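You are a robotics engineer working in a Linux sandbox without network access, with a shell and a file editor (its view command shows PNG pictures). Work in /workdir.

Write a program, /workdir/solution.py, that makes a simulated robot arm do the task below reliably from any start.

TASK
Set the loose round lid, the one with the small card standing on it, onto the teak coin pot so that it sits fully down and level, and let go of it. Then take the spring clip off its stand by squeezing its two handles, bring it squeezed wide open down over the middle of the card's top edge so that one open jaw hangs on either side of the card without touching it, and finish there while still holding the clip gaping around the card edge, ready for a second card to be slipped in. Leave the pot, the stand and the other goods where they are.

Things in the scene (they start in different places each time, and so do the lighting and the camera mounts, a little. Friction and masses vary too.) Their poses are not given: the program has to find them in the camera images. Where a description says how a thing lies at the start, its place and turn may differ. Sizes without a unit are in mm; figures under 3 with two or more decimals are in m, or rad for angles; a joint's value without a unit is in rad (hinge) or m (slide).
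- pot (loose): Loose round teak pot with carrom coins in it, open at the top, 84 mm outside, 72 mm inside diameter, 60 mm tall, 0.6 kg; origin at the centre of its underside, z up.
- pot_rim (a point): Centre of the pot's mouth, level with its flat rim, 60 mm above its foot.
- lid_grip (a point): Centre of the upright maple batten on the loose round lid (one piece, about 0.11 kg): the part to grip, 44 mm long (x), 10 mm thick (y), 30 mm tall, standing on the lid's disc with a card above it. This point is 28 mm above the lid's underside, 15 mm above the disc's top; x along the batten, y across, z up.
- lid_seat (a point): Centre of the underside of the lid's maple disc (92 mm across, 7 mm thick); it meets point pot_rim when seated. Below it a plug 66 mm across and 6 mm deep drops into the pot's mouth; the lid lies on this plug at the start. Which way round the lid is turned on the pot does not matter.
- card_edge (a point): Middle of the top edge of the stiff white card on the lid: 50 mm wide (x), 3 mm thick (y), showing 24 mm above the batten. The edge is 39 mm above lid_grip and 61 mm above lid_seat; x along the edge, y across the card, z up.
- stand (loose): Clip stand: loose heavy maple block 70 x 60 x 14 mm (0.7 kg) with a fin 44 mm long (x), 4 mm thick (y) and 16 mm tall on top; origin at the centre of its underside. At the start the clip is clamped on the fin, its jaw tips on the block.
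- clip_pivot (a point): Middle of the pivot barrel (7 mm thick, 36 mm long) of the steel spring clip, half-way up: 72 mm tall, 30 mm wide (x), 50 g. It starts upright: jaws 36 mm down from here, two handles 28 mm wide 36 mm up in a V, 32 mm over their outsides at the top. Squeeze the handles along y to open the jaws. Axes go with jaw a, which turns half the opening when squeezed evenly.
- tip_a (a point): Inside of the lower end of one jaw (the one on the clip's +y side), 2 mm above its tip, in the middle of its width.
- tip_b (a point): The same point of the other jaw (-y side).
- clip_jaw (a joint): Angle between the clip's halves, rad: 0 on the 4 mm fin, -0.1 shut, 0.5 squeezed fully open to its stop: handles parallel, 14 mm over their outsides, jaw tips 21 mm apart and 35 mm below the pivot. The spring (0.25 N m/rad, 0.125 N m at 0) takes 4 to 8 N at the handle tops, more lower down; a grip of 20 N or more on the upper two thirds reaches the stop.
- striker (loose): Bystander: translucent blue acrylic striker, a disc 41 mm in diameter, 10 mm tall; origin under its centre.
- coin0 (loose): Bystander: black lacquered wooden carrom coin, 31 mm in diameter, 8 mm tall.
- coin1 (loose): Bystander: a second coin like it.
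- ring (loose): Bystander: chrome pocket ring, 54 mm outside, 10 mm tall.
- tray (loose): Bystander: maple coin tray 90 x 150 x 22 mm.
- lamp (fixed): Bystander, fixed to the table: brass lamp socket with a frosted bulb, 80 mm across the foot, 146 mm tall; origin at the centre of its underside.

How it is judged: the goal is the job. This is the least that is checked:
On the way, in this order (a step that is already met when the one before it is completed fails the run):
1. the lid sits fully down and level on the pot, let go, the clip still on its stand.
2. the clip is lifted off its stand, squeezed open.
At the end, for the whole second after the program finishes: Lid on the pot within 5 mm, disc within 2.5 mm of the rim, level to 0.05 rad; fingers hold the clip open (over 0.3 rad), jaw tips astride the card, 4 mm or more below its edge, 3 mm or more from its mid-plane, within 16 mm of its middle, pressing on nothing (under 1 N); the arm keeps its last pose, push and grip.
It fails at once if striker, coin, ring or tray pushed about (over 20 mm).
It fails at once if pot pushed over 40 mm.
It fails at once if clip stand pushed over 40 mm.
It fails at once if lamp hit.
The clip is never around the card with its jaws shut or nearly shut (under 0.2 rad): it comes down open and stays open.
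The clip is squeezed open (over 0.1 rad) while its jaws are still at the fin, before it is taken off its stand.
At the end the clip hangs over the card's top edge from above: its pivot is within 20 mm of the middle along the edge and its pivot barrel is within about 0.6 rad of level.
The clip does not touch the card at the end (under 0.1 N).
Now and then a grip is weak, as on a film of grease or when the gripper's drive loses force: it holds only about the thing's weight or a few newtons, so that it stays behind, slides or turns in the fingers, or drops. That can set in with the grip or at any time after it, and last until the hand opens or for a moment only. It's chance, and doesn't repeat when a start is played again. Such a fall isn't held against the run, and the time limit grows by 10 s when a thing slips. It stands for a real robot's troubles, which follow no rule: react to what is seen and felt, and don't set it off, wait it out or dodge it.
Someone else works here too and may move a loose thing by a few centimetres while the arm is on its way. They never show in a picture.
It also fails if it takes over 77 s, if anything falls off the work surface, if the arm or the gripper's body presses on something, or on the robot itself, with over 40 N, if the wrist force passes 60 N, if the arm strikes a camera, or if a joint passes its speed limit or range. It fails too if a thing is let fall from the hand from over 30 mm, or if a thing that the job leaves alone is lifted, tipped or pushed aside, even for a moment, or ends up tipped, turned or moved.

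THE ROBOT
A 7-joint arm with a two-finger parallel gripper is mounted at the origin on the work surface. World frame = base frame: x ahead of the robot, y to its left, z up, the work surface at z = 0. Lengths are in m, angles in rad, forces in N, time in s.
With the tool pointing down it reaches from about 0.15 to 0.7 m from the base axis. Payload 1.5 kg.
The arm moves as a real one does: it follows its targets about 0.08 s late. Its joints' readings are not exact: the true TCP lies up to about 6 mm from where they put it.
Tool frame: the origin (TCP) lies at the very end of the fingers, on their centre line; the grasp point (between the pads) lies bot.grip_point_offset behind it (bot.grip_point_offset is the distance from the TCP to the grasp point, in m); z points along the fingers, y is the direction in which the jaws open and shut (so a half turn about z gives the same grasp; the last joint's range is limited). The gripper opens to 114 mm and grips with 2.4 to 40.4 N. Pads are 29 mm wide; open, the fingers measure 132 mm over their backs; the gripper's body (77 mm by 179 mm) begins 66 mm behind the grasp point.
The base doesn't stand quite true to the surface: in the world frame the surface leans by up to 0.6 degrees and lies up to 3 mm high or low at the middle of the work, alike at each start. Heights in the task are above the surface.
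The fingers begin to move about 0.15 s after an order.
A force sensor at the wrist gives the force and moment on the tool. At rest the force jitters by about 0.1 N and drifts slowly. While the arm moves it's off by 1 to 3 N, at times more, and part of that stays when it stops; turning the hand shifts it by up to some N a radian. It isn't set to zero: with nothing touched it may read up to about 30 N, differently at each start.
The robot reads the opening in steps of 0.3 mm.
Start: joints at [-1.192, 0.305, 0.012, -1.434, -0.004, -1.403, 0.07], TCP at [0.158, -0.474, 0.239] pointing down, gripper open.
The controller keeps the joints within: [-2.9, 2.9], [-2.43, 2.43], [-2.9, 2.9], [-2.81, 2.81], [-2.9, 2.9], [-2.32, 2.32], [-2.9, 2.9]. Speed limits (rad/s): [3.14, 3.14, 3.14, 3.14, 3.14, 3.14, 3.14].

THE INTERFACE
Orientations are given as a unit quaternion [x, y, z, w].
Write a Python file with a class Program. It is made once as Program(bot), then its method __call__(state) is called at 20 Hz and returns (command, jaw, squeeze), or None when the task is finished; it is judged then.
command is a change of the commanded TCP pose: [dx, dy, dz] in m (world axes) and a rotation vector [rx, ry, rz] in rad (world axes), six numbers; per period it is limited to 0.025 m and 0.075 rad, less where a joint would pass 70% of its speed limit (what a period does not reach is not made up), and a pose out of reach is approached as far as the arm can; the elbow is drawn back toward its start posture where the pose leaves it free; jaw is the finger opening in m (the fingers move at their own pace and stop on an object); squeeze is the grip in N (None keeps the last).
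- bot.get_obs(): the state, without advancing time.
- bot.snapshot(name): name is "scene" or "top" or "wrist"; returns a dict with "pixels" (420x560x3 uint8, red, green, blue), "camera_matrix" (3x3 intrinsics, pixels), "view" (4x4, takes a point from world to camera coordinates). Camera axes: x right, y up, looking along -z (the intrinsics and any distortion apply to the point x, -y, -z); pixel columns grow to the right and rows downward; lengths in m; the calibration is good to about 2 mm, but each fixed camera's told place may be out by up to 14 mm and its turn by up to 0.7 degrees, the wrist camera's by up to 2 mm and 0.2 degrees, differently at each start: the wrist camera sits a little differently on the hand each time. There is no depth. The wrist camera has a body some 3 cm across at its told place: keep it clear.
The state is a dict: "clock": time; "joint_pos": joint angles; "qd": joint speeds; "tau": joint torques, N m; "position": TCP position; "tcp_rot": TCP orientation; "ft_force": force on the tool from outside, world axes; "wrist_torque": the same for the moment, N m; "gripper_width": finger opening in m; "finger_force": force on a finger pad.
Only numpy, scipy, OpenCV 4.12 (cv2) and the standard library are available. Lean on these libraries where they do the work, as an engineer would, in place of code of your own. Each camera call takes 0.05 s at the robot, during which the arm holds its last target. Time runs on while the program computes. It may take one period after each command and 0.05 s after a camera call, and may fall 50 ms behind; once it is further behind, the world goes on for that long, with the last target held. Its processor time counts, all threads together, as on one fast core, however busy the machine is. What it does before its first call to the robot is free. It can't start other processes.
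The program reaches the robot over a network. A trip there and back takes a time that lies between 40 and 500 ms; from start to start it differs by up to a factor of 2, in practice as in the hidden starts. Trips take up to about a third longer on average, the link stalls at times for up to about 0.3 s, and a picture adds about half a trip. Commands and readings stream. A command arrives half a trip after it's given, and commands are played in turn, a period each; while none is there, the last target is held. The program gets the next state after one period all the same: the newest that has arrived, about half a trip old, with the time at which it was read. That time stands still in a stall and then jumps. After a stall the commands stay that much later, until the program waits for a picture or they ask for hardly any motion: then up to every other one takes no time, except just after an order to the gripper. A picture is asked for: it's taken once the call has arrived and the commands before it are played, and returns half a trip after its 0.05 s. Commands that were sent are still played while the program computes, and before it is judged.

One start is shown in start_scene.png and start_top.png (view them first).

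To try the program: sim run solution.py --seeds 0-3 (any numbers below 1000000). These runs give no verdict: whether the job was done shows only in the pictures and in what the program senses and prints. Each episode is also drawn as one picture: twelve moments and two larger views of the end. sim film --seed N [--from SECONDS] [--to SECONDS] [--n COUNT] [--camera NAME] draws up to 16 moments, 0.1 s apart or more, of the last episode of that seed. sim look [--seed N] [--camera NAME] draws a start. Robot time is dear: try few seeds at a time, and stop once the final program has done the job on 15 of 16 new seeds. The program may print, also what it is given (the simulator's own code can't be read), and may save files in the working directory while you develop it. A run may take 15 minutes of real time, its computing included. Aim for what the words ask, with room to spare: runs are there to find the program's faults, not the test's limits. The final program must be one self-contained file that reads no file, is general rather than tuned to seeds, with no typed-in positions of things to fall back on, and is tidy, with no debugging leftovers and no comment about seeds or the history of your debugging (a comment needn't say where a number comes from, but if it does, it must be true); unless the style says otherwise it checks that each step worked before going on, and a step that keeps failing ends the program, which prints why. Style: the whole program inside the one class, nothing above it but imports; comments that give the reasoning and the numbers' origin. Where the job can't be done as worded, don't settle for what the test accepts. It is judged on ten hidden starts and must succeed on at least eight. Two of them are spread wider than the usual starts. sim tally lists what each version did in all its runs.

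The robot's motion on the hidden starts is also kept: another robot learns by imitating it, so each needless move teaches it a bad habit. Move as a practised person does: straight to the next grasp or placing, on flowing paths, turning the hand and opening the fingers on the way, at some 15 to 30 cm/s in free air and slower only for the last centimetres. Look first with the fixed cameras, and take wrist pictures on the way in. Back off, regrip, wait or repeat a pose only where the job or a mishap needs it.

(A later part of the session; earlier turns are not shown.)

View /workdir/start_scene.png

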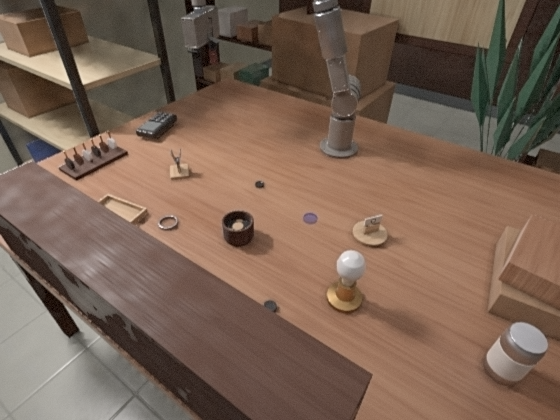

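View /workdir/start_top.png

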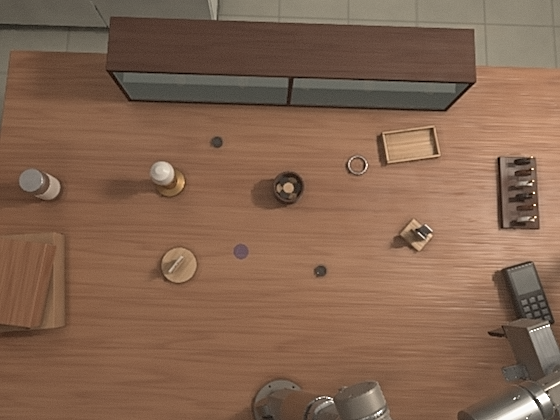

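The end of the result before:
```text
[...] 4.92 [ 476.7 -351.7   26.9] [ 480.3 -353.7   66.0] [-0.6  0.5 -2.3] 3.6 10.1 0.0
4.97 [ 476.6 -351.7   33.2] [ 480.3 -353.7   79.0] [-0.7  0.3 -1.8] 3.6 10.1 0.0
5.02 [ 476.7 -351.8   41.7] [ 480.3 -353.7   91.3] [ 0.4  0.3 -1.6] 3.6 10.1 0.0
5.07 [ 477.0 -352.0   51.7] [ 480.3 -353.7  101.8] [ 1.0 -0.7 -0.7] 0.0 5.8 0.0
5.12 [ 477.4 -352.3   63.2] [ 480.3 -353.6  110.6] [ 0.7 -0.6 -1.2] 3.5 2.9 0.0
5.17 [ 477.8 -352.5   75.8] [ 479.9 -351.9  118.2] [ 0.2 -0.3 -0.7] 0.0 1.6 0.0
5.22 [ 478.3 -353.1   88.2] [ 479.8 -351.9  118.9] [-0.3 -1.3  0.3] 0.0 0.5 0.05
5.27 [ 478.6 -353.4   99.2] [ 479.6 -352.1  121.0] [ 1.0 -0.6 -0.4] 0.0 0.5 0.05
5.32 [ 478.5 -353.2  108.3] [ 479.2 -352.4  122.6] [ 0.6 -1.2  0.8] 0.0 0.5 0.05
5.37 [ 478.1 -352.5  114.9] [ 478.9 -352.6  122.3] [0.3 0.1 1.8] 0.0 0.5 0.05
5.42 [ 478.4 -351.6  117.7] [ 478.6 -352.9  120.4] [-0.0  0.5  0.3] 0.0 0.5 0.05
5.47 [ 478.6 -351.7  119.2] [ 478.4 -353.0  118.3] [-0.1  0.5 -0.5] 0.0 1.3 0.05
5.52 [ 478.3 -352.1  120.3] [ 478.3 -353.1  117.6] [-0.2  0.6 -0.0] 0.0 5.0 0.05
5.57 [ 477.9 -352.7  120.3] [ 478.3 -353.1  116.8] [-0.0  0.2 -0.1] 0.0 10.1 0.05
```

```bash
cd /workdir; cat > dips.py <<'E'
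from u import *
import sys
for f in sys.argv[1:]:
    l,P,N=pickle.load(open(f,'rb'));on=False;o=[]
    for st,T,j in l:
        if j>0: on=False
        elif st['finger_force']>19: 
            if not on or st['finger_force']>top: top=st['finger_force']
            on=True
        if on and st['finger_force']<.8*top: o.append(f"{st['clock']:.2f}:{st['finger_force']:.1f}N/{st['gripper_width']*1e3:.0f}/z{st['position'][2]*1e3:.0f}")
    if o: print(f,*o[:30])
E
python3 dips.py d/r* old/r*; python3 show.py d/r1799222027685195397.pkl
```

View /workdir/m.png

```text
d/r1799222027685195397.pkl 4.72:6.5N/10/z22 4.77:3.8N/10/z22 4.82:3.6N/10/z22 4.87:3.6N/10/z23 4.92:3.6N/10/z27 4.97:3.6N/10/z33 5.02:3.6N/10/z42 5.07:0.0N/6/z52 5.12:3.5N/3/z63 5.17:0.0N/2/z76 11.93:11.3N/10/z135 11.98:8.7N/10/z131
```

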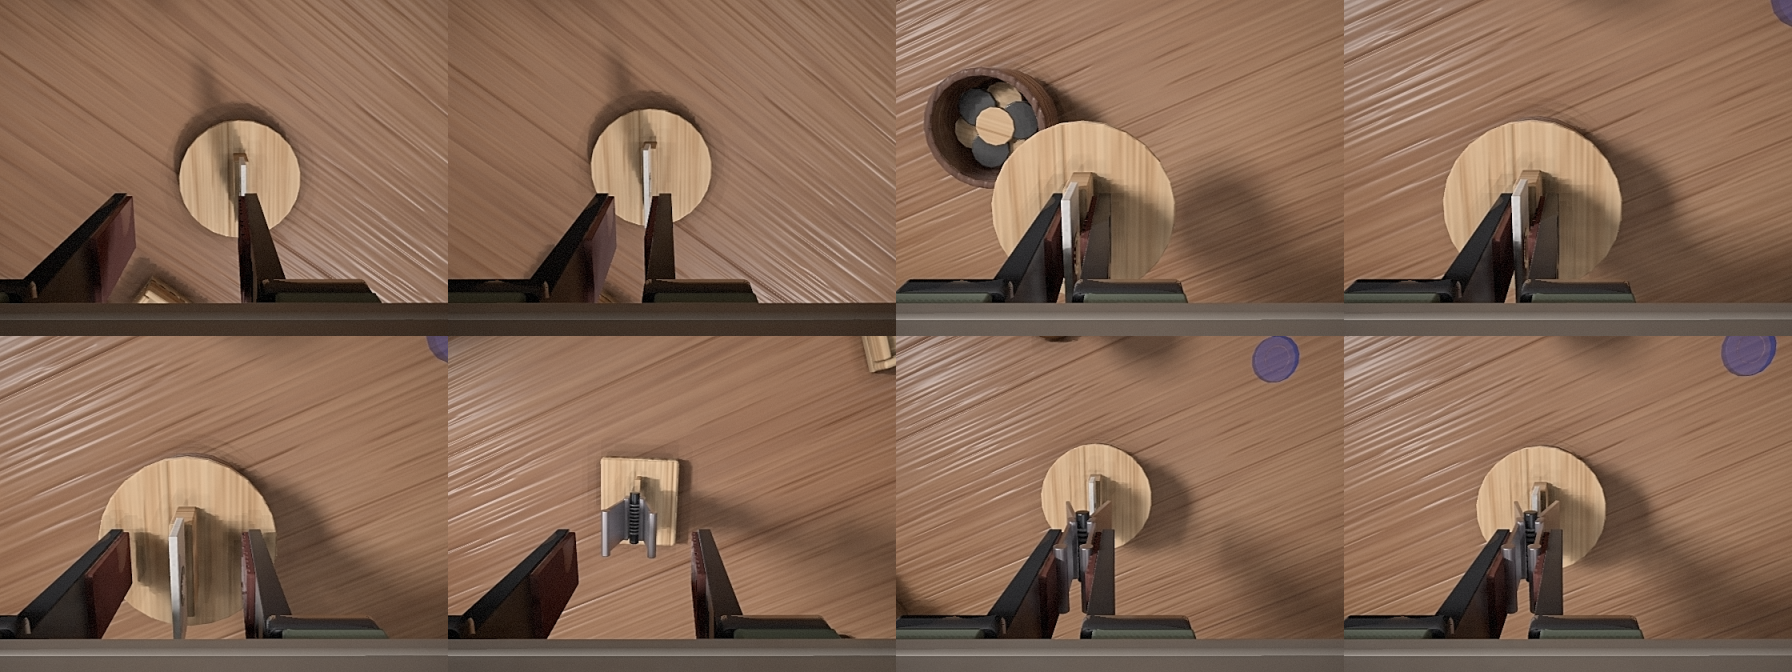

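```bash
cd /workdir; cat > src.py <<'E'
from itertools import product

import cv2
import numpy as np
from scipy.interpolate import BSpline
from scipy.optimize import least_squares
from scipy.spatial.transform import Rotation


class Program:
    """Seat the lid on the pot, then hold the spring clip open over the lid's card.

    The top camera says roughly where things are. Each grasp and placing is then aimed from a wrist
    picture taken on the way in, so that the errors of the joint readings cancel over the last
    centimetres. The job is a generator that yields one command a period.

    A thing's pose is (x, y, z, yaw, pitch, roll) of the centre of its underside; the hand's is a 4x4.
    """

    # Sizes from the task, in m. The lid's heights count from the underside of its plug.
    DISC_R, DISC_TOP, PLUG = .046, .013, .006
    CARD_TOP = .067                    # lid_grip at 28 mm, the card's edge 39 mm above that
    POT_R, MOUTH_R, POT_H = .042, .036, .060
    BLOCK = (.035, .030, .014)         # the stand's half length, half width and height
    PIVOT_H = .050                     # block 14 mm + jaws 36 mm
    JAW_LEN = .035                     # pivot to tips when squeezed open
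    LAMP_TOP = .146
    BODY = (.0385, .0895)              # half sizes of the gripper's body
    BODY_UP = .0775                    # it begins 66 mm behind the grasp point, 11.5 mm behind the TCP
    START = (.158, -.474, .239)        # the TCP that is commanded at the start
    # Sizes measured in pictures.
    BULB_R = .030
    COIN = (.0143, .038)               # radius and height of the pale coin in the pot's middle
    # Per channel, a gradient per pixel so faint that it may as well be wood grain or noise.
    FAINT = dict(dark=.04, light=.06, grey=.03, maple=.012,
                 fine_dark=.015, fine_light=.05, fine_grey=.02, fine_maple=.008)

    LID_TCP = .021                     # fingertips 8 mm above the disc, on 22 mm of the batten
    CLIP_TCP = .011                    # fingertips above the pivot: on the handles' upper two thirds
    LID_FORCE, CLIP_FORCE = 20., 35.   # the clip needs 20 N to reach its stop
    ASTRIDE = .015                     # tips below the card's edge: 6 mm needed, the batten is at 24 mm
    PERIOD, SPEED, ACCEL = .05, .28, .7
    DOWN = np.diag([1., -1, -1, 1])    # from a thing's frame (z up) to the hand's (z down) and back

    class Failure(Exception):
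        """The job cannot go on."""

    def __init__(self, bot):
        self.bot = bot
        self.state = bot.get_obs()
        hand = np.eye(4)
        hand[:3, :3] = Rotation.from_quat(self.state["tcp_rot"]).as_matrix()
        hand[:3, 3] = self.state["position"]
        # With the camera's told mount, each later picture gives the hand's pose at its own moment.
        self.mount = np.linalg.inv(bot.snapshot("wrist")["view"] @ hand)
        self.target = self.upright(self.START, self.heading(hand))
        self.jaw, self.squeeze = self.state["gripper_width"], self.LID_FORCE
        self.where = {}                # the latest known pose of each thing
        self.sideways = 0.             # the y at which the wrist camera sees the middle between the pads
        self.stale = 0                 # periods for which no new state has arrived
        self.steps = self.job()

    def __call__(self, state):
        self.stale = self.stale + 1 if state["clock"] == self.state["clock"] else 0
        self.state = state
        try:
            return next(self.steps, None)
        except self.Failure as why:
            print("Stopped:", why)
            return None

    # ----------------------------------------------------------------------- job

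    def job(self):
        self.where = self.survey()
        self.note("survey", *[v[:4] for v in self.where.values()])  #D
        for _ in range(5):
            if (yield from self.pick_lid()):
                yield from self.seat_lid()
            if self.lid_is_seated():
                break
        else:
            raise self.Failure("the lid is not seated on the pot after five tries")
        for _ in range(4):
            if (yield from self.pick_clip()) and (yield from self.present_clip()):
                return
        raise self.Failure("the clip is not over the card after four tries")

    def look_for(self, name, find, yaw, height, rise):
        """Go to `height` above a thing and find it in a wrist picture. Returns its pose and the picture."""
        guess = self.where[name]
        for attempt in range(3):
            hover = guess[:3] + [0, 0, height + .04 * attempt]
            # A rough place may be 3 cm out, so stay inside the arm's reach and short of the cabinet.
            hover[:2] *= min(1, .69 / np.linalg.norm(hover[:2]))
            yield from self.travel(self.upright(hover, yaw), rise)
            yield from self.hold(1, until=lambda: self.width() > self.jaw - .004)
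            shot = self.wrist_picture()
            pose, share = find(shot, guess, .07 + .04 * attempt)
            self.note(name, pose, round(share, 2))  #D
            if share > .45:
                self.where[name] = pose
                return pose, shot
            if share > .25:            # probably the thing, but half hidden behind the fingers
                guess = np.r_[pose[:2], guess[2:]]
        raise self.Failure(f"the {name} is not found in the wrist pictures")

    def pick_lid(self):
        """Grip the lid's batten. True if it is in the hand."""
        self.jaw = .05
        rough = self.where["lid"]
        yaw = self.pick_yaw(rough[3], [rough], 2.)
        lid, _ = yield from self.look_for("lid", self.find_lid, yaw, .10, rough[2] + .09)
        grasp = lid.copy()
        if np.hypot(*lid[4:]) < .08:   # level, unless a fall has left it lying on something
            grasp[4:] = 0
        goal = self.frame(grasp) @ self.frame([0, 0, self.LID_TCP, self.pick_yaw(lid[3], [lid], 2.5) - lid[3], 0, 0])
        goal = goal @ self.DOWN
        # At this height the gripper's body is level with the bulb. If it would come within 12 mm of
        # it, lean away: the body is 0.1 m up, and the light lid simply rocks into line with the pads.
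        gap, side = self.lamp_gap(goal, lid - rough)
        goal = goal @ self.frame([0, 0, 0, 0, 0, -side * np.clip((self.BULB_R + .012 - gap) / .1, 0, .2)])
        self.note("gap", gap) if gap < .06 else 0  #D
        if (yield from self.descend(goal, .05, limits=[(.05, .12), (.012, .05)], stop=self.pushed(8))):
            self.note("bumped")  #D
            return False
        return (yield from self.grip(self.LID_FORCE, .008, .013, .05))

    def seat_lid(self):
        """Carry the gripped lid to the pot, set it in and let go. Leaves its last seen pose in `where`."""
        def lost():                    # even on the 3 mm card alone the lid is still held
            return self.width() < .0015

        pot, lamp = self.where["pot"], self.where["lamp"]
        # The lid may face any way, so turn it like the stand: then the clip needs no turning.
        yaw = self.pick_yaw(self.where["stand"][3], [self.where["stand"], pot], 2.)
        last_contact = None
        for attempt in range(4):
            # The lid hides what is straight below, so look from where the pot shows beyond its rim.
            a = np.linspace(-.9, .9, 7)
            spots = self.apply(self.upright([*pot[:2], .145], yaw), np.c_[-.06 * np.cos(a), .08 * np.sin(a), 0 * a])
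            cost = (np.linalg.norm(spots - self.target[:3, 3], axis=1)
                    + 5 * (.11 - np.linalg.norm(spots[:, :2] - lamp[:2], axis=1)).clip(0)
                    + 5 * (np.linalg.norm(spots[:, :2], axis=1) - .68).clip(0))
            spot = self.upright(spots[cost.argmin()], yaw)
            if attempt == 0:
                yield from self.carry_off(spot, max(.10, self.target[2, 3] + .03), lost, (.008, .013, .05))
            else:
                yield from self.travel(spot, .11, stop=lost)
            if lost():
                break
            shot = self.wrist_picture()
            held, share = self.held_lid(shot)
            grasp = np.linalg.inv(shot["hand"]) @ self.frame(held)
            self.note("held", grasp[:3, 3], held[4:], round(share, 2))  #D
            if share < .25:
                raise self.Failure("the fingers hold something, but the lid is not seen in them")
            self.sideways = np.clip(grasp[1, 3], -.003, .003)
            self.hide(shot, self.apply(self.frame(held), self.circle(self.DISC_R + .002, .01)[0]))
            found, share = self.find_pot(shot, pot)
            self.note("pot", found, round(share, 2))  #D
            if share < .4 or abs(found[2]) > .012:
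                pot = np.r_[found[:2], pot[2:]] if share > .15 else pot
                continue
            self.where["pot"] = pot = found

            # Lid and pot are measured in one picture, so the camera's own offset drops out.
            seat = np.r_[pot[:2], pot[2] + self.POT_H - self.PLUG, held[3], 0, 0]
            goal = self.upright(seat[:3], yaw)
            if abs(held[4]) > .04:     # it has turned between the pads
                goal = goal @ self.frame([0, 0, 0, 0, held[4], 0])
            goal[:3, 3] -= goal[:3, :3] @ grasp[:3, 3]
            expected = goal[2, 3]
            # Aim 4 mm too deep and stop on contact; at 16 mm/s the delay adds only some 5 N.
            goal[2, 3] -= .004
            touch = self.pushed(3.5)
            yield from self.descend(goal, .03, limits=[(.03, .04), (.016, .016)],
                                    stop=lambda: (touch() and self.state["position"][2] < expected + .03) or lost())
            if lost():
                break
            contact = self.state["position"][2]
            self.note("touch", self.state["position"] - goal[:3, 3], "high", round(contact - expected, 4))  #D
            if self.target[2, 3] > goal[2, 3] + 1e-4 or touch():
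                yield from self.ease_off()
            # A plug on the rim stops 6 mm high, and the heights are good to about 3 mm. But the lid
            # may have slid down in the fingers, and the same height twice means the estimate was out.
            if contact > expected + .005 and (last_contact is None or abs(contact - last_contact) > .0015):
                last_contact = contact
                if self.held_lid(self.wrist_picture())[0][2] > seat[2] + .0045:
                    self.note("on the rim")  #D
                    continue
            yield from self.release(.055)
            shot = self.wrist_picture()
            lid, share = self.lean_of_lid(shot, self.fit(shot, self.disc_edges(), seat, (0, 1, 2))[0])
            self.note("seated", lid - seat, round(share, 2))  #D
            if share > .25:
                self.where["lid"] = lid
                return
            break
        else:
            raise self.Failure("the lid does not go down into the pot")
        yield from self.search_lid()

    def lid_is_seated(self):
        """A lid with its plug on the rim tilts by 6 mm in 78, 0.08 rad; the fit is good to about 0.03."""
        lid, pot = self.where["lid"], self.where["pot"]
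        return (np.linalg.norm(lid[:2] - pot[:2]) < .005 and np.hypot(*lid[4:]) < .05
                and abs(lid[2] - pot[2] - self.POT_H + self.PLUG) < .007)

    def search_lid(self):
        """Find a lid that has left the fingers: below the hand, or else with the top camera."""
        self.note("lid lost", self.state["position"])  #D
        self.jaw = .05
        below, yaw = self.state["position"][:2], self.heading(self.target)
        yield from self.travel(self.upright([*below, .18], yaw), .14)
        yield from self.hold(1, until=lambda: self.width() > self.jaw - .004)
        shot = self.wrist_picture()
        lid, share = max((self.find_lid(shot, np.r_[below, z, yaw, 0, 0], .14) for z in (0, self.POT_H / 2, self.POT_H)),
                         key=lambda result: result[1])
        self.note("search", lid, share)  #D
        if share < .35:
            yield from self.travel(self.upright(self.START, self.pick_yaw(yaw, [self.START], 2.)), .18)
            lid = self.survey()["lid"]
        self.where["lid"] = lid

    def pick_clip(self):
        """Squeeze the clip open on its stand. True if the handles are at their stop."""
        self.jaw = .055
        rough = np.r_[self.where["stand"][:2], self.where["pot"][2], self.where["stand"][3:]]
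        self.where["stand"] = rough
        yaw = self.pick_yaw(rough[3], [rough, self.where["pot"]], 2.3)
        stand, shot = yield from self.look_for("stand", self.find_stand, yaw, .115, self.rise_from_here())
        stand[3] = self.pick_yaw(stand[3], [stand], 2.6)
        clip, score = self.clip_on_stand(shot, stand)
        self.note("clip", (np.linalg.inv(self.frame(stand)) @ clip)[:3, 3], (np.linalg.inv(self.frame(stand)) @ clip)[0, 2].round(2), score)  #D
        if score < .2:
            raise self.Failure("the clip is not on its stand; one that lies flat cannot be taken by its handles")
        # Here the gripper's body dips 8 mm below the lamp's top, so close to the lamp grip that much higher.
        near_lamp = self.lamp_gap(self.upright(stand[:3], stand[3]), stand - rough)[0] < .035
        self.clip_depth = self.CLIP_TCP + .008 * near_lamp
        goal = clip @ self.frame([0, self.sideways, self.clip_depth, 0, 0, 0]) @ self.DOWN
        if (yield from self.descend(goal, .033, limits=[(.033, .10), (.012, .05)], stop=self.pushed(8))):
            self.note("bumped")  #D
            return False
        return (yield from self.grip(self.CLIP_FORCE, .011, .017, .045))

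    def rise_from_here(self):
        """The height to go straight up to: 12 mm above the card if the fingers are beside it, else above the clip."""
        lid = self.where["lid"]
        beside = np.linalg.norm(self.target[:2, 3] - lid[:2]) < .08
        return lid[2] + self.CARD_TOP + .012 if beside else .105

    def present_clip(self):
        """Bring the squeezed clip down astride the card. True when it is there, False if it is lost."""
        def lost():                    # the handles alone are 14 mm thick
            return self.width() < .010

        def closing():                 # 36 mm handles: 19 mm is 0.36 rad of jaw, and 0.3 is needed
            return self.width() > .019

        lid = self.where["lid"]
        usual = self.frame([0, self.sideways, self.clip_depth, 0, 0, 0]) @ self.DOWN
        for attempt in range(5):
            yaw = self.pick_yaw(lid[3], [lid], 2.6)
            # 30 mm between tips and card is more than the clip can slide without falling out.
            hover = self.upright(lid[:3] + [0, 0, self.CARD_TOP + .03 + self.JAW_LEN + self.clip_depth], yaw)
            if self.target[2, 3] < .10:
                yield from self.carry_off(hover, .10, lost, (.011, .017, .045))
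            else:
                yield from self.travel(hover, hover[2, 3] - .01, stop=lost)
            if lost():
                self.note("clip lost", self.state["position"])  #D
                return False
            if closing():
                if not (yield from self.regrip_clip()):
                    return False
                continue
            shot, clip = self.picture_with_clip(usual)
            found, share = self.find_lid(shot, lid, .07, yaw_known=True)
            self.note("card", found, round(share, 2), round(self.nearest_turn(found[3], yaw) - yaw, 3))  #D
            if share < .35:
                lid = np.r_[found[:2], lid[2:]] if share > .15 else lid
                continue
            self.where["lid"] = lid = np.r_[found[:4], 0, 0]
            touch = self.pushed(4)

            def trouble():
                return (touch() and self.state["position"][2] < hover[2, 3] - .02) or closing() or lost()

            if (yield from self.descend(self.astride(lid, clip), .024, limits=[(.024, .05)], stop=trouble)):
                self.note("trouble", self.width())  #D
                continue
            for _ in range(2):
                yield from self.hold(.15)
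                shot, clip = self.picture_with_clip(usual)
                lid, share = self.fit(shot, self.disc_edges(), lid, (0, 1, 2))
                tips = self.apply(np.linalg.inv(self.frame(lid)) @ shot["hand"] @ clip, [0, 0, -self.JAW_LEN])
                along, across, depth = tips[0], tips[1], self.CARD_TOP - tips[2]
                self.state = self.bot.get_obs()
                if share < .3 or closing() or lost() or abs(across) > .006:
                    break
                # The jaws clear the card by 9 mm a side; these bounds are about half of what is allowed.
                if abs(along) < .008 and abs(across) < .0035 and abs(depth - self.ASTRIDE) < .005:
                    print(f"Done: jaw tips {depth * 1e3:.0f} mm below the card's edge, {along * 1e3:.1f} mm along it and "
                          f"{across * 1e3:.1f} mm across from its middle, handles {self.width() * 1e3:.1f} mm apart.")
                    return True
                self.note("adjust", along, across, depth)  #D
                yield from self.glide([], self.astride(lid, clip), limits=[(1, .04)])
        raise self.Failure("the clip cannot be brought astride the card")

    def astride(self, lid, clip):
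        """The hand pose that puts the middle of the jaw tips into the card, below the middle of its edge."""
        yaw = self.nearest_turn(lid[3], self.heading(self.target))
        goal = self.upright(lid[:3] + [0, 0, self.CARD_TOP - self.ASTRIDE], yaw)
        goal[:3, 3] -= goal[:3, :3] @ self.apply(clip, [0, 0, -self.JAW_LEN])
        return goal

    def regrip_clip(self):
        """The spring has forced a weak grip open: stand the clip on its block, let go, squeeze again.

        Jaws that still gape go over the fin. Shut ones stand beside it, where the barely opened
        fingers keep the clip from toppling.
        """
        self.note("regrip clip", self.width())  #D
        stand = self.where["stand"]
        aside = self.sideways + (0 if self.width() < .024 else .015)
        goal = self.frame(stand) @ self.frame([0, aside, self.PIVOT_H + self.clip_depth, 0, 0, 0]) @ self.DOWN
        yield from self.travel(self.frame([0, 0, .055, 0, 0, 0]) @ goal, self.target[2, 3] - .01)
        if self.width() < .010:
            return False
        if (yield from self.descend(goal, .04, limits=[(.04, .04), (.025, .02)], stop=self.pushed(4))):
            yield from self.ease_off()
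        yield from self.release(.044, .004)
        return (yield from self.grip(self.CLIP_FORCE, .011, .017, .044))

    # ------------------------------------------------------------------- gripper

    def width(self):
        return self.state["gripper_width"]

    def weak(self):
        return self.state["finger_force"] < .6 * self.squeeze

    def grip(self, force, least, most, opening):
        """Close on a thing. True if it is held firmly at a width between `least` and `most`.

        A weak grip is let go, as far as `opening`, and taken afresh.
        """
        for attempt in range(3):
            if attempt:
                self.note("weak grip", self.width(), self.state["finger_force"])  #D
                yield from self.release(opening, .004)
            self.jaw, self.squeeze = 0., force
            widths = {}

            def at_rest():
                now = self.state["clock"]
                widths[now] = self.width()
                earlier = [w for t, w in widths.items() if t < now - .09]
                return earlier and self.width() < max(earlier) - .002 and earlier[-1] - self.width() < .0005

            yield from self.hold(1.5, until=at_rest)
            self.note("gripped", self.width(), self.state["position"] - self.target[:3, 3])  #D
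            if self.width() < least:
                return False
            if not self.weak():
                return self.width() < most
        return False

    def release(self, opening, short=.012):
        """Open the fingers and go on once they are within `short` of the opening."""
        self.jaw = opening
        yield from self.hold(1.5, until=lambda: self.width() > opening - short)

    def carry_off(self, goal, rise, lost, widths):
        """Lift the thing just gripped and travel to `goal`.

        If the grip goes weak while the thing has hardly left its place, set it back and grip again
        (`widths` as for grip) rather than carry it off to fall. Higher up there is no time for that.
        """
        place = self.target

        def failing():
            return self.weak() and self.state["position"][2] < place[2, 3] + .008

        for _ in range(2):
            if not (yield from self.travel(goal, rise, stop=lambda: failing() or lost(), gently=.012)) or lost():
                return
            self.note("weak at lift", self.state["position"][2] - place[2, 3], self.target[2, 3] - place[2, 3])  #D
            if (yield from self.glide([], place, limits=[(1, .1), (.012, .025)], stop=lost)):
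                return
            yield from self.release(widths[2], .004)
            yield from self.grip(self.squeeze, *widths)
        yield from self.travel(goal, rise, stop=lost)

    def pushed(self, limit):
        """A test for `stop`: has the force from below grown by `limit` within the last half second?

        The sensor's zero is unknown and wanders with the motion, so only a quick rise counts.
        """
        forces = {}

        def test():
            now = self.state["clock"]
            forces[now] = self.state["ft_force"][2]
            earlier = [f for t, f in forces.items() if now - .6 < t < now - .1] or list(forces.values())
            return forces[now] - np.median(earlier) > limit

        return test

    # -------------------------------------------------------------------- motion

    def command(self, pose):
        step = np.r_[pose[:3, 3] - self.target[:3, 3],
                     Rotation.from_matrix(pose[:3, :3] @ self.target[:3, :3].T).as_rotvec()]
        self.target = pose
        return step, self.jaw, self.squeeze

    def hold(self, seconds, until=lambda: False):
        end = self.state["clock"] + seconds
        while self.state["clock"] < end and not until():
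            yield self.command(self.target)

    def ease_off(self):
        """Take back the way that was commanded beyond a contact, so that the arm stops pressing."""
        pose = self.target.copy()
        pose[2, 3] = self.state["position"][2]
        yield from self.glide([], pose)

    @staticmethod
    def curve(points):
        """A smooth path from the first point to the last that rounds off the ones between."""
        degree = min(2, len(points) - 1)
        knots = np.r_[[0] * degree, np.linspace(0, 1, len(points) - degree + 1), [1] * degree]
        return BSpline(knots, np.array(points), degree)(np.linspace(0, 1, 300))

    def glide(self, via, goal, turning=(0, 1), limits=(), gently=0., plumb=0., stop=lambda: False):
        """Move the hand past the `via` points to the pose `goal`. True if `stop` cut it short.

        turning: the stretch of the path, as shares of its length, on which the hand turns.
        limits: (distance before the end, speed) pairs for the slow last centimetres.
        gently: distance from the start that is taken at 6 cm/s.
        plumb: length of the path's vertical end. On it the sideways error that joint friction leaves,
            up to 3 mm, is servoed out, and the hand waits whenever the readings stall.
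        """
        start = self.target
        path = self.curve([start[:3, 3], *via, goal[:3, 3]])
        turn = Rotation.from_matrix(goal[:3, :3] @ start[:3, :3].T).as_rotvec()
        run = np.r_[0, np.cumsum(np.linalg.norm(np.diff(path, axis=0), axis=1) + 1e-7)]
        u = np.clip((run / run[-1] - turning[0]) / (turning[1] - turning[0]), 0, 1)
        # A radian counts as 0.22 m of path, which keeps the turn under 0.075 rad a period.
        track = np.c_[path, .22 * np.outer(u * u * (3 - 2 * u), turn)]
        ds = np.linalg.norm(np.diff(track, axis=0), axis=1) + 1e-7
        bend = np.linalg.norm(np.diff(np.diff(path, axis=0) / ds[:, None], axis=0), axis=1) / ds[1:]
        speed = np.r_[0, np.minimum(self.SPEED, np.sqrt(1.5 * self.ACCEL / (bend + 1e-9))), 0]
        speed[run < gently] = speed[run < gently].clip(0, .06)
        for distance, limit in limits:
            speed[run > run[-1] - distance] = speed[run > run[-1] - distance].clip(0, limit)
        # No point may be faster than can be reached from, or braked to, any other point's limit.
        s = np.r_[0, np.cumsum(ds)]
        speed = np.sqrt((speed ** 2 + 2 * self.ACCEL * np.abs(s[:, None] - s)).min(1))
        times = np.r_[0, np.cumsum(2 * ds / (speed[:-1] + speed[1:]))]

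        trim = np.zeros(3)
        for t in np.linspace(0, times[-1], int(times[-1] / self.PERIOD) + 2)[1:]:
            while plumb and self.stale > 1 and self.target[2, 3] < goal[2, 3] + plumb:
                yield self.command(self.target)
            if stop():
                return True
            error = goal[:3, 3] - self.state["position"]
            if plumb and -error[2] < plumb:
                trim[:2] += .08 * np.clip(error[:2], -.003, .003)     # slow against the 0.25 s delay
            point = np.array([np.interp(t, times, column) for column in track.T])
            pose = np.eye(4)
            pose[:3, :3] = Rotation.from_rotvec(point[3:] / .22).as_matrix() @ start[:3, :3]
            pose[:3, 3] = point[:3] + trim
            yield self.command(pose)
        return False

    def travel(self, goal, rise, **options):
        """Go straight up to the height `rise`, if below it, and on in one arc to `goal`, round the lamp."""
        here, there, lamp = self.target[:3, 3], goal[:3, 3], self.where["lamp"][:2]
        way, lift = there[:2] - here[:2], max(rise - here[2], 0)
        length = np.linalg.norm(way) + 1e-3
        # The arc peaks up to 2 cm above the heights it has to clear; a short move needs no arc.
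        cruise = max(there[2], rise, (here[2] + there[2]) / 2 - .02) + min(.02, length / 5)
        via = [np.r_[here[:2], here[2] + lift / 2], np.r_[here[:2], cruise]] if lift else []
        closest = here[:2] + np.clip((lamp - here[:2]) @ way / length ** 2, .15, .85) * way
        away = (closest - lamp) / np.linalg.norm(closest - lamp)
        # Only fingers and load hang low enough to meet the bulb: lid 46 mm + bulb 30 mm + errors.
        room = min(.12, *(np.linalg.norm(p[:2] - lamp) - .005 for p in (here, there)))
        for push in np.arange(0, .3, .02):
            middle = np.r_[closest + push * away if push else here[:2] + way / 2, cruise]
            if np.linalg.norm(self.curve([here, *via, middle, there])[:, :2] - lamp, axis=1).min() > room:
                break
        turning = (lift / (lift + length + abs(there[2] - here[2] - lift) + .01), 1)
        return (yield from self.glide([*via, middle], goal, turning=turning, **options))

    def descend(self, goal, plumb, **options):
        """Curve over to above `goal` and come down on it, the last `plumb` metres vertically."""
        here, there = self.target[:3, 3], goal[:3, 3]
        top = max(there[2] + plumb + .008, (here[2] + there[2] + plumb) / 2)
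        # The curve turns vertical half-way between these two points.
        via = [np.r_[there[:2], top], np.r_[there[:2], max(2 * (there[2] + plumb) - top, there[2] + .001)]]
        turning = (0, 1 - plumb / (np.linalg.norm(via[0] - here) + top - there[2]))
        return (yield from self.glide(via, goal, turning=turning, plumb=plumb, **options))

    def pick_yaw(self, yaw, places, limit):
        """Of a grasp's two yaws the nearer one, unless it winds the last joint beyond `limit` at one of the places.

        That joint (range 2.9 rad) stands at about the hand's yaw less the place's bearing from the base.
        """
        now = self.heading(self.target)
        bearings = np.array([np.arctan2(p[1], p[0]) for p in places])
        options = self.nearest_turn(yaw, bearings.mean()) + np.array([-np.pi, 0, np.pi])
        return min(options, key=lambda y: abs(y - now) + 20 * max(np.abs(y - bearings).max() - limit, 0))

    def lamp_gap(self, hand, surprise):
        """Distance from the gripper's body to the lamp's axis, and the side (sign of y) the lamp is on.

        `surprise` is how far the wrist camera found the thing below from its rough place. Either it
        was moved, or the top camera is out by that much, for the lamp too: take the worse case.
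        """
        lamp = self.where["lamp"][:3]
        seen = self.apply(np.linalg.inv(hand), [lamp, lamp + [*surprise[:2], 0]])[:, :2]
        return np.linalg.norm((np.abs(seen) - self.BODY).clip(0), axis=1).min(), np.sign(seen[0, 1])

    # ------------------------------------------------------------------ geometry

    @staticmethod
    def frame(pose):
        """4x4 matrix of a pose (x, y, z, yaw, pitch, roll), or a stack of them."""
        pose = np.asarray(pose, float)
        T = np.tile(np.eye(4), pose.shape[:-1] + (1, 1))
        T[..., :3, :3] = Rotation.from_euler("ZYX", pose[..., 3:]).as_matrix()
        T[..., :3, 3] = pose[..., :3]
        return T

    def upright(self, position, yaw):
        """Hand pose with the fingers pointing straight down."""
        return self.frame([*position, yaw, 0, 0]) @ self.DOWN

    @staticmethod
    def heading(T):
        return np.arctan2(T[1, 0], T[0, 0])

    @staticmethod
    def apply(T, points):
        return np.asarray(points, float) @ T[:3, :3].T + T[:3, 3]

    @staticmethod
    def nearest_turn(yaw, to):
        """Of the equivalent yaws half a turn apart, the one nearest to `to`."""
        return to + (yaw - to + np.pi / 2) % np.pi - np.pi / 2

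    @staticmethod
    def circle(radius, z, n=72):
        """Points of a level circle and their outward normals."""
        a = np.arange(n) * 2 * np.pi / n
        normals = np.c_[np.cos(a), np.sin(a), np.zeros(n)]
        return radius * normals + [0, 0, z], normals

    @staticmethod
    def rectangle(hx, hy, z, n=14):
        """Points of a level rectangle, short of its rounded corners, and their outward normals."""
        normals = np.repeat([[1., 0, 0], [-1, 0, 0], [0, 1, 0], [0, -1, 0]], n, axis=0)
        along = np.abs(normals[:, [1, 0, 2]]) * np.tile(np.linspace(-.85, .85, n), 4)[:, None]
        return (normals + along) * [hx, hy, 0] + [0, 0, z], normals

    @staticmethod
    def lattice(*axes):
        return np.array(list(product(*axes)), float)

    @staticmethod
    def grid(centre, half, step, z):
        """Points of a level plane, x down the rows and y along them."""
        axes = [c + np.arange(-h, h, step) for c, h in zip(centre, half)]
        return np.stack(np.meshgrid(*axes, [z], indexing="ij"), -1)[:, :, 0]

    # ------------------------------------------------------------------ pictures

    def picture(self, camera):
        """A snapshot with the channels that outlines are looked for in.

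        A shadow scales red, green and blue alike, so differences of their logarithms do not show it;
        they serve for searching. Maple is yellower than the table, and its weights sum to zero so that
        it ignores brightness. Logarithms shift an edge to its dark side, though, so the fine fits use
        linear channels, scaled to the picture's median colour, which is the table's.
        """
        shot = dict(self.bot.snapshot(camera))
        smooth = cv2.GaussianBlur(shot["pixels"].astype(np.float32), (0, 0), .7) + 6
        r, g, b = cv2.split(np.log(smooth))
        shot.update(dark=-(r + g + b) / 3, light=r, white=b, grey=b - r,
                    maple=2.5 * g - 1.5 * r - b, yellow=2 * g - r - b)
        r, g, b = cv2.split(smooth / np.median(smooth[::8, ::8], axis=(0, 1)))
        shot.update(fine_dark=-r, fine_light=r, fine_grey=b - r, fine_maple=2.5 * g - 1.5 * r - b,
                    free=np.ones_like(r), eye=np.linalg.inv(shot["view"])[:3, 3])
        return shot

    def wrist_picture(self):
        """A wrist picture with the hand's pose at that moment, the gripper itself masked out."""
        shot = self.picture("wrist")
        shot["hand"] = np.linalg.inv(self.mount @ shot["view"])
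        inner = self.bot.get_obs()["gripper_width"] / 2
        for side in (-1, 1):           # each finger tapers from tip to root; 2 to 3 mm of margin all round
            tip = self.lattice((-.016, .016), side * (inner + np.array([-.002, .011])), [.002])
            root = self.lattice((-.011, .011), side * (inner + np.array([-.002, .015])), [-self.BODY_UP])
            self.mask(shot, self.apply(shot["hand"], np.r_[tip, root]))
        shot["free"][350:] = 0         # the palm fills the rows below
        return shot

    def picture_with_clip(self, usual):
        """A wrist picture with the held clip masked out, and the clip's frame in the hand."""
        shot = self.wrist_picture()
        clip = self.clip_in_hand(shot, usual)
        jaws = np.r_[self.lattice((-.016, .016), (-.013, .013), [-.036]), self.lattice((-.019, .019), (-.008, .008), (0, .036))]
        self.mask(shot, self.apply(shot["hand"] @ clip, jaws))
        return shot, clip

    def project(self, shot, points):
        q = (self.apply(shot["view"], points) * [1, -1, -1]) @ shot["camera_matrix"].T
        return q[..., :2] / q[..., 2:]

    @staticmethod
    def sample(shot, channel, pixels):
        border = cv2.BORDER_CONSTANT if channel == "free" else cv2.BORDER_REPLICATE
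        return cv2.remap(shot[channel], pixels.astype(np.float32), None, cv2.INTER_LINEAR, borderMode=border)

    def mask(self, shot, points, free=0):
        """Leave the part of the picture that a convex body covers out of searches and fits, or take it back in."""
        hull = cv2.convexHull(np.round(self.project(shot, points)).astype(np.int32))
        cv2.fillConvexPoly(shot["free"], hull, free)

    # ------------------------------------------------------------------ searching

    def outline_scores(self, shot, grid, channel, outline, yaws=(0.,)):
        """For each yaw and grid point: how well the channel steps up into the outline, -1 to 1.

        The picture is redrawn on the grid's level plane, where the outline has its true size.
        Gradients saturate, so a whole faint outline beats a piece of a strong one.
        """
        pixels = self.project(shot, grid)
        plan = cv2.GaussianBlur(self.sample(shot, channel, pixels), (0, 0), .8)
        gradient = np.array([cv2.Sobel(plan, -1, 0, 1), cv2.Sobel(plan, -1, 1, 0)]) / 8
        gradient *= self.sample(shot, "free", pixels) / np.sqrt((gradient ** 2).sum(0) + self.FAINT[channel] ** 2)
        step, scores = grid[1, 0, 0] - grid[0, 0, 0], []
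        for yaw in yaws:
            points, normals = (Rotation.from_euler("z", yaw).apply(v)[:, :2] for v in outline)
            cells = np.round(points / step).astype(int)
            reach = np.abs(cells).max()
            kernel = np.zeros((2 * reach + 1, 2 * reach + 1, 2), np.float32)
            np.add.at(kernel, tuple((cells + reach).T), -normals / len(points))
            scores.append(sum(cv2.filter2D(gradient[k], -1, kernel[..., k], borderType=cv2.BORDER_CONSTANT)
                              for k in (0, 1)))
        return np.array(scores)

    def excess(self, shot, grid, channel, radius):
        """Mean of a channel over a patch round each grid point, less its mean over the surroundings."""
        plan = self.sample(shot, channel, self.project(shot, grid))
        size = 2 * int(radius / (grid[1, 0, 0] - grid[0, 0, 0])) + 1
        return cv2.blur(plan, (size, size)) - cv2.blur(plan, (4 * size + 1, 4 * size + 1))

    @staticmethod
    def best(scores, grid, yaws=(0.,), z=0., avoid=()):
        """Pose at the highest score, not within 60 mm of the poses in `avoid`."""
        for other in avoid:
            scores = np.where(np.linalg.norm(grid[..., :2] - other[:2], axis=-1) < .06, -1, scores)
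        k, i, j = np.unravel_index(scores.argmax(), scores.shape)
        return np.r_[grid[i, j, :2], z, yaws[k], 0, 0]

    def pot_scores(self, shot, rim):
        """Scores on a grid at rim height. The pot's shadow is as dark and round, but has no pale coin in it."""
        coin = self.outline_scores(shot, rim + [0, 0, self.COIN[1] - self.POT_H], "light", self.circle(*self.COIN))
        return coin + self.outline_scores(shot, rim, "dark", self.circle(self.POT_R, 0))

    def card_yaw(self, shot, lid):
        """Yaw at which the card's top edge lies on a thin white line, give or take 4 mm sideways."""
        yaws = np.arange(0, np.pi, np.pi / 90)
        strip = self.grid((0, 0), (.0225, .0085), .001, self.CARD_TOP)[::3] + [.001, .0005, 0]
        scores = []
        for yaw in yaws:
            white = self.sample(shot, "white", self.project(shot, self.apply(self.frame([*lid[:3], yaw, 0, 0]), strip)))
            ridge = white[:, 4:-4] - (white[:, :-8] + white[:, 8:]) / 2
            scores.append((ridge.mean(0) - .5 * ridge.std(0)).max())
        return yaws[np.argmax(scores)]

    def survey(self):
        """Rough poses of the lamp, pot, lid and stand from the top camera."""
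        shot = self.picture("top")

        def plane(z):                  # what the arm reaches in front of it, and the camera's error
            return self.grid((.47, 0), (.31, .56), .0025, z)

        # The lamp is a bright colourless ball above a foot that is yellower than any wood.
        bulb = plane(self.LAMP_TOP - self.BULB_R)
        lamp = self.best(self.outline_scores(shot, bulb, "grey", self.circle(self.BULB_R, 0))
                         + self.excess(shot, bulb, "white", .02) + 4 * self.excess(shot, plane(.01), "yellow", .03), bulb)
        rim = plane(self.POT_H)
        pot = self.best(self.pot_scores(shot, rim) + self.excess(shot, rim, "dark", .035)
                        + 4 * self.excess(shot, rim, "grey", .02).clip(0, .1), rim, avoid=[lamp])
        top = plane(self.DISC_TOP)
        lid = self.best(self.outline_scores(shot, top, "maple", self.circle(self.DISC_R, 0)), top, avoid=[lamp, pot])
        lid[3] = self.card_yaw(shot, lid)
        # A square finds the stand with few turns to try; the true rectangle then tells its long side.
        side, yaws = np.mean(self.BLOCK[:2]), np.arange(0, np.pi / 2, np.pi / 16)
        scores = self.outline_scores(shot, top, "maple", self.rectangle(side, side, 0), yaws)
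        stand = self.search_stand(shot, self.best(scores, top, yaws, avoid=[lamp, pot, lid]), .01)
        return dict(lamp=lamp, pot=pot, lid=lid, stand=stand)

    def search_stand(self, shot, guess, span):
        near = self.grid(guess, (span + .05,) * 2, .002, guess[2] + self.BLOCK[2])
        yaws = np.arange(0, np.pi, np.pi / 32)
        return self.best(self.outline_scores(shot, near, "maple", self.rectangle(*self.BLOCK), yaws), near, yaws, guess[2])

    # ------------------------------------------------------------------ measuring

    def fit(self, shot, edges, pose, free):
        """Pull a model's edges onto the picture's. Returns the pose and the share of edge within a pixel.

        edges: (points, outward normals, channel that is higher inside, height of the wall below).
        free: which of the pose's six numbers may change.
        """
        pose, free = np.array(pose, float), list(free)
        first, slack = pose[free], np.array([.02, .02, .02, .15, .15, .15])[free]
        for reach in (9, 5, 3, 2):     # search range across the edge, in pixels
            T, offsets = self.frame(pose), np.arange(-reach - 1, reach + 1.1, .5)
            model, across, found = [], [], []
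            for points, normals, channel, wall in edges:
                # Where the wall faces the camera, the outline is its lower edge.
                facing = ((self.apply(np.linalg.inv(T), shot["eye"]) - points) * normals).sum(1) > 0
                points = points - np.outer(facing, [0, 0, wall])
                at = self.project(shot, self.apply(T, points))
                tangent = self.project(shot, self.apply(T, points + 1e-3 * np.cross([0, 0, 1], normals))) - at
                out = tangent[:, ::-1] * [-1, 1] / np.linalg.norm(tangent, axis=1, keepdims=True)
                line = at[:, None] + offsets[:, None] * out[:, None]
                profile = self.sample(shot, channel, line)
                drop = profile[:, :-2] - profile[:, 2:]
                k = (drop * np.exp(-.5 * (offsets[1:-1] / reach) ** 2))[:, 1:-1].argmax(1) + 1
                # A parabola through the steepest drop and its neighbours places the edge between samples.
                before, peak, after = (drop[np.arange(len(k)), k + d] for d in (-1, 0, 1))
                shift = np.clip(.25 * (after - before) / np.maximum(2 * peak - before - after, 1e-6), -.5, .5)
                seen = (self.sample(shot, "free", line).min(1) > .99) & (peak > self.FAINT[channel])
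                model.append(points[seen])
                across.append(out[seen])
                found.append((at + (offsets[k + 1] + shift)[:, None] * out)[seen])
            model, across, found = map(np.concatenate, (model, across, found))
            if len(model) < 16:
                return pose, 0.

            def misfit(values):
                # The weak pull to the first guess only matters for numbers that no visible edge fixes.
                pose[free] = values
                pixels = self.project(shot, self.apply(self.frame(pose), model))
                return np.r_[((pixels - found) * across).sum(1), (values - first) / slack]

            result = least_squares(misfit, pose[free], loss="cauchy", f_scale=reach / 5, x_scale=slack, max_nfev=12)
            pose[free] = result.x
        return pose, (np.abs(result.fun[:len(model)]) < 1).sum() / sum(len(edge[0]) for edge in edges)

    def disc_edges(self):
        """The disc's side is darker than its top, so its edge shows only about half-way down the 7 mm."""
        return [(*self.circle(self.DISC_R, self.DISC_TOP), "fine_maple", .004)]

    def lean_of_lid(self, shot, lid):
        """The lid's full pose. The card stands 54 mm above the disc and so shows a tilt that the disc hides."""
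        card = (*self.rectangle(.025, .0015, self.CARD_TOP, 12), "fine_grey", .024)
        return self.fit(shot, [*self.disc_edges(), card], lid, range(6))

    def find_lid(self, shot, guess, span, yaw_known=False):
        near = self.grid(guess, (span + .05,) * 2, .0015, guess[2] + self.DISC_TOP)
        pose = self.best(self.outline_scores(shot, near, "maple", self.circle(self.DISC_R, 0)), near, z=guess[2])
        pose, share = self.fit(shot, self.disc_edges(), pose, (0, 1, 2))
        pose[3] = guess[3] if yaw_known else self.card_yaw(shot, pose)
        pose, whole_share = self.lean_of_lid(shot, pose)
        return pose, max(share, whole_share)

    def held_lid(self, shot):
        """Pose of the lid in the fingers, wherever on batten or card they have it."""
        hand = shot["hand"]
        guesses = [np.r_[self.apply(hand, [0, 0, self.LID_TCP + slid]), self.heading(hand), 0, 0]
                   for slid in (0, .012, .024, .036)]
        lid, _ = max((self.fit(shot, self.disc_edges(), guess, (0, 1, 2)) for guess in guesses), key=lambda r: r[1])
        # The card's front half sticks out in front of the masked fingers.
        self.mask(shot, self.apply(self.frame(lid), self.lattice((0, .031), (-.005, .005), (.043, self.CARD_TOP))), 1)
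        return self.lean_of_lid(shot, lid)

    def find_pot(self, shot, guess):
        near = self.grid(guess, (.15, .15), .0015, guess[2] + self.POT_H)
        pose = self.best(self.pot_scores(shot, near), near, z=guess[2])
        edges = [(*self.circle(*self.COIN, 32), "fine_light", 0)]
        # Where a wall shows beside the rim, the light decides which of the two is darker: leave that out.
        # The pot is faceted, and its mean radii are 0.2 mm under the given ones.
        for radius, side, limit in ((self.POT_R, 1, 0), (self.MOUTH_R, -1, .2)):
            points, normals = self.circle(radius - .0002, self.POT_H)
            sight = shot["eye"] - pose[:3] - points
            clear = side * (sight * normals).sum(1) / np.linalg.norm(sight, axis=1) < limit
            edges.append((points[clear], normals[clear], "fine_dark", 0))
        return self.fit(shot, edges, pose, (0, 1, 2))

    def find_stand(self, shot, guess, span):
        edges = [(*self.rectangle(*self.BLOCK), "fine_maple", .009)]
        pose, share = self.fit(shot, edges, self.search_stand(shot, guess, span), (0, 1, 2, 3))
        # The block's rounded edges blur its size, so its height is no surer than the guess: take the mean.
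        pose[2] = (pose[2] + guess[2]) / 2
        return self.fit(shot, edges, pose, (0, 1, 3))[0], share

    def match_clip(self, shot, base, moves, costs, pairs):
        """The best of the clip frames `base` @ move, and its score.

        Steel that faces up mirrors the grey room and all round it is brown, so in each pair of points
        (mm from the pivot), one on the steel and one just beside it, the first should be the greyer.
        `costs` per m or rad of a move favour the small move where the picture cannot tell.
        """
        frames = base @ self.frame(moves)
        points = np.reshape(pairs, (-1, 3)) / 1000 @ frames[:, :3, :3].transpose(0, 2, 1) + frames[:, None, :3, 3]
        grey = self.sample(shot, "grey", self.project(shot, points))
        scores = np.clip(grey[:, ::2] - grey[:, 1::2], -.2, .4).mean(1) - np.abs(moves) @ costs
        return frames[scores.argmax()], scores.max()

    def clip_on_stand(self, shot, stand):
        """Frame of the clip's pivot. It sits anywhere along the fin, and after a slip also high or askew."""
        pairs = [[(e * 12.5, s * 14, 36), (e * 16, s * 14, 36)] for e in (-1, 1) for s in (-1, 1)]   # handle ends
        pairs += [[(x, s * 14.5, 35), (x, s * 18, 34)] for x in (-10, 0, 10) for s in (-1, 1)]       # handle backs
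        pairs += [[(e * 16.5, 0, 3), (e * 20.5, 0, 2)] for e in (-1, 1)]                             # barrel ends
        base = self.frame(stand) @ self.frame([0, 0, self.PIVOT_H, 0, 0, 0])
        along, across = np.arange(-.016, .0161, .001), np.arange(-.003, .0031, .001)
        moves = self.lattice(along, across, (0, .005, .01), [0], np.arange(-.3, .31, .1), [0])
        clip, _ = self.match_clip(shot, base, moves, [0, 0, 8, 0, .3, 0], pairs)
        fine = np.arange(-.0015, .0016, .0005)
        return self.match_clip(shot, clip, self.lattice(fine, fine, [0], [0], [0], [0]), [4, 4, 0, 0, 0, 0], pairs)

    def clip_in_hand(self, shot, usual):
        """Frame of the held clip's pivot in the hand: it can slide and turn between the pads.

        The camera sits off to one side and sees only the handle on the other side whole.
        """
        pairs = [[(e * 13, y, 36), (e * 15.5, y, 36)] for e in (-1, 1) for y in (4, 5, 6)]           # handle ends
        pairs += [[(x, 4, 36), (x, 1.5, 35)] for x in (-12, -9, -6)]                                 # its inside
        pairs += [[(x, 6, 36), (x, 8.5, 35)] for x in (-10, 0, 10)]                                  # its back
        pairs += [[(17, y, 3), (20, y, 3)] for y in (-2, 0, 2)]                                      # barrel end
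        pairs += [[(e * 13, 4, 4), (e * 16.5, 4, 4)] for e in (-1, 1)]                               # handle root
        moves = self.lattice(np.arange(-.008, .0081, .001), (-.0005, 0, .0005), np.arange(-.024, .007, .002),
                             [0], np.arange(-.4, .41, .1), [0])
        clip, score = self.match_clip(shot, shot["hand"] @ usual, moves, [4, 0, 3, 0, .05, 0], pairs)
        self.note("inhand", (np.linalg.inv(shot["hand"]) @ clip)[:3, 3], (np.linalg.inv(shot["hand"]) @ clip)[0, 2].round(2), round(score, 2))  #D
        return np.linalg.inv(shot["hand"]) @ clip if score > .15 else usual
E
sed -i 's/self\.hide(/self.mask(/' src.py
python3 - <<'E'
s=open('/workdir/src.py').read()
s=s.replace("        self.stale = 0                 #","        self.clip_depth = self.CLIP_TCP\n        self.stale = 0                 #")
open('/workdir/src.py','w').write(s)
E
cat > mk.sh <<'E'
cat src.py p_dbg.py > dbg.py; grep -v '#D$' src.py > solution.py
E
sh mk.sh
cat > t8.py <<'E'
from u import *
exec(open('src.py').read())
Program.note=lambda s,*a:print('   ',*a)
class B:
    def __init__(s,st,sh): s.st=st;s.sh=sh
    def get_obs(s): return s.st
    def snapshot(s,n): return dict(s.sh)
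def load(f):
    l,P,N=pickle.load(open(f,'rb'));V=Program(B(l[0][0],P[0][1]));return V,l,P,N
def pic(V,p):
    V.bot=B(p[2],p[1]);V.state=p[2];return V.wrist_picture()
if __name__=='__main__':
  import time,coarse
  for f in sorted(glob.glob('d/r*')):
    V,l,P,N=load(f);n={a[0]:a for t,a in N};V.bot=B(None,P[1][1]);W=V.survey()
    print(f,np.abs(np.array([w[:4] for w in W.values()])-np.array(n['survey'][1:])).max())
    s=pic(V,P[-3]);t=time.time();st,q=V.find_stand(s,np.r_[W['stand'][:2],n['pot'][1][2],0,0,0],.07);st[3]=V.nearest_turn(st[3],V.heading(s['hand']));C,q2=V.clip_on_stand(s,st);X=np.linalg.inv(V.frame(st))@C;print('   ',st,q,X[:3,3],X[0,2],q2,time.time()-t)
    V.bot=B(P[-2][2],P[-2][1]);s,c=V.picture_with_clip(V.frame([0,n['held'][1][1],.011,0,0,0])@V.DOWN);g=n['card'][1].copy();g[3]=V.heading(s['hand']);p,q=V.find_lid(s,g,.07,True);print('   ',p-g,q)
E
python3 t8.py
```

```text
d/r1799222027177928308.pkl 0.0
    [ 0.5995  0.0997  0.0018 -0.9011  0.      0.    ] 0.9285714285714286 [-0.003 -0.001  0.05 ] 5.551115123125783e-17 0.3434038460254669 0.09339618682861328
    inhand [ 0.     -0.0018  0.011 ] -0.0 0.36
    [ 0.0007 -0.0011  0.0022 -0.0122 -0.1256 -0.0241] 0.7361111111111112
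d/r1799222027412088738.pkl 0.0
    [ 0.5343 -0.2624  0.0017 -0.6328  0.      0.    ] 0.6428571428571429 [-0.0015 -0.0005  0.05  ] 5.551115123125783e-17 0.36987815117836 0.10562896728515625
    inhand [ 0.     -0.0005  0.011 ] -0.0 0.38
    [-0.      0.     -0.0001  0.0432 -0.0253  0.0308] 0.75
d/r1799222027685195397.pkl 1.1102230246251565e-16
    [ 0.5723 -0.0104  0.0024 -0.4347  0.      0.    ] 0.7142857142857143 [-0.0015  0.      0.05  ] 5.551115123125783e-17 0.3491737585067749 0.1083383560180664
    inhand [ 0.     -0.0006  0.011 ] -0.0 0.31
    [ 0.      0.     -0.0001  0.0132 -0.0166  0.0401] 0.7361111111111112
d/r1799222027758221852.pkl 0.03490658503988664
    [ 0.5198 -0.1698  0.0007 -1.3072  0.      0.    ] 0.9464285714285714 [ 0.002  -0.0015  0.05  ] 5.551115123125782e-17 0.378789190530777 0.10343146324157715
    inhand [0.    0.    0.009] -0.0 0.37
    [-0.     -0.     -0.0001 -0.0056  0.0128  0.0345] 0.7361111111111112
d/r1799222046605609051.pkl 0.0
    [ 0.4135  0.3437 -0.0012  0.1684  0.      0.    ] 0.6607142857142857 [0.0025 0.     0.05  ] 5.551115123125783e-17 0.35640877890586853 0.10755634307861328
    inhand [ 0.001  -0.0008  0.009 ] -0.0 0.38
    [ 0.     -0.     -0.0001  0.0002 -0.0013 -0.0023] 0.75
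d/r1799222046617375747.pkl 0.0
    [0.5432 0.1936 0.0043 0.0443 0.     0.    ] 0.8035714285714286 [ 0.001  -0.0005  0.05  ] 5.551115123125782e-17 0.3500250618457794 0.09659004211425781
    inhand [0.    0.    0.011] -0.0 0.34
    [-0.      0.     -0.0003 -0.0083  0.0001  0.0029] 0.7777777777777778
d/r1799222048196998895.pkl 0.034906585039886195
    [0.6022 0.0719 0.0031 0.8514 0.     0.    ] 0.8928571428571429 [-0.002  0.001  0.05 ] 5.551115123125783e-17 0.38170096278190613 0.08604645729064941
    inhand [ 0.001  -0.0008  0.011 ] -0.0 0.35
    [ 0.     -0.      0.0001  0.0289  0.0005 -0.003 ] 0.7638888888888888
d/r1799222062382888376.pkl 0.0
    [0.5583 0.1768 0.0001 0.3467 0.     0.    ] 0.6964285714285714 [-0.005  0.001  0.05 ] 5.551115123125783e-17 0.38356733322143555 0.0972294807434082
    inhand [ 0.001 -0.001  0.007] -0.0 0.36
    [ 0.     -0.      0.      0.0059 -0.0001 -0.0012] 0.75
```

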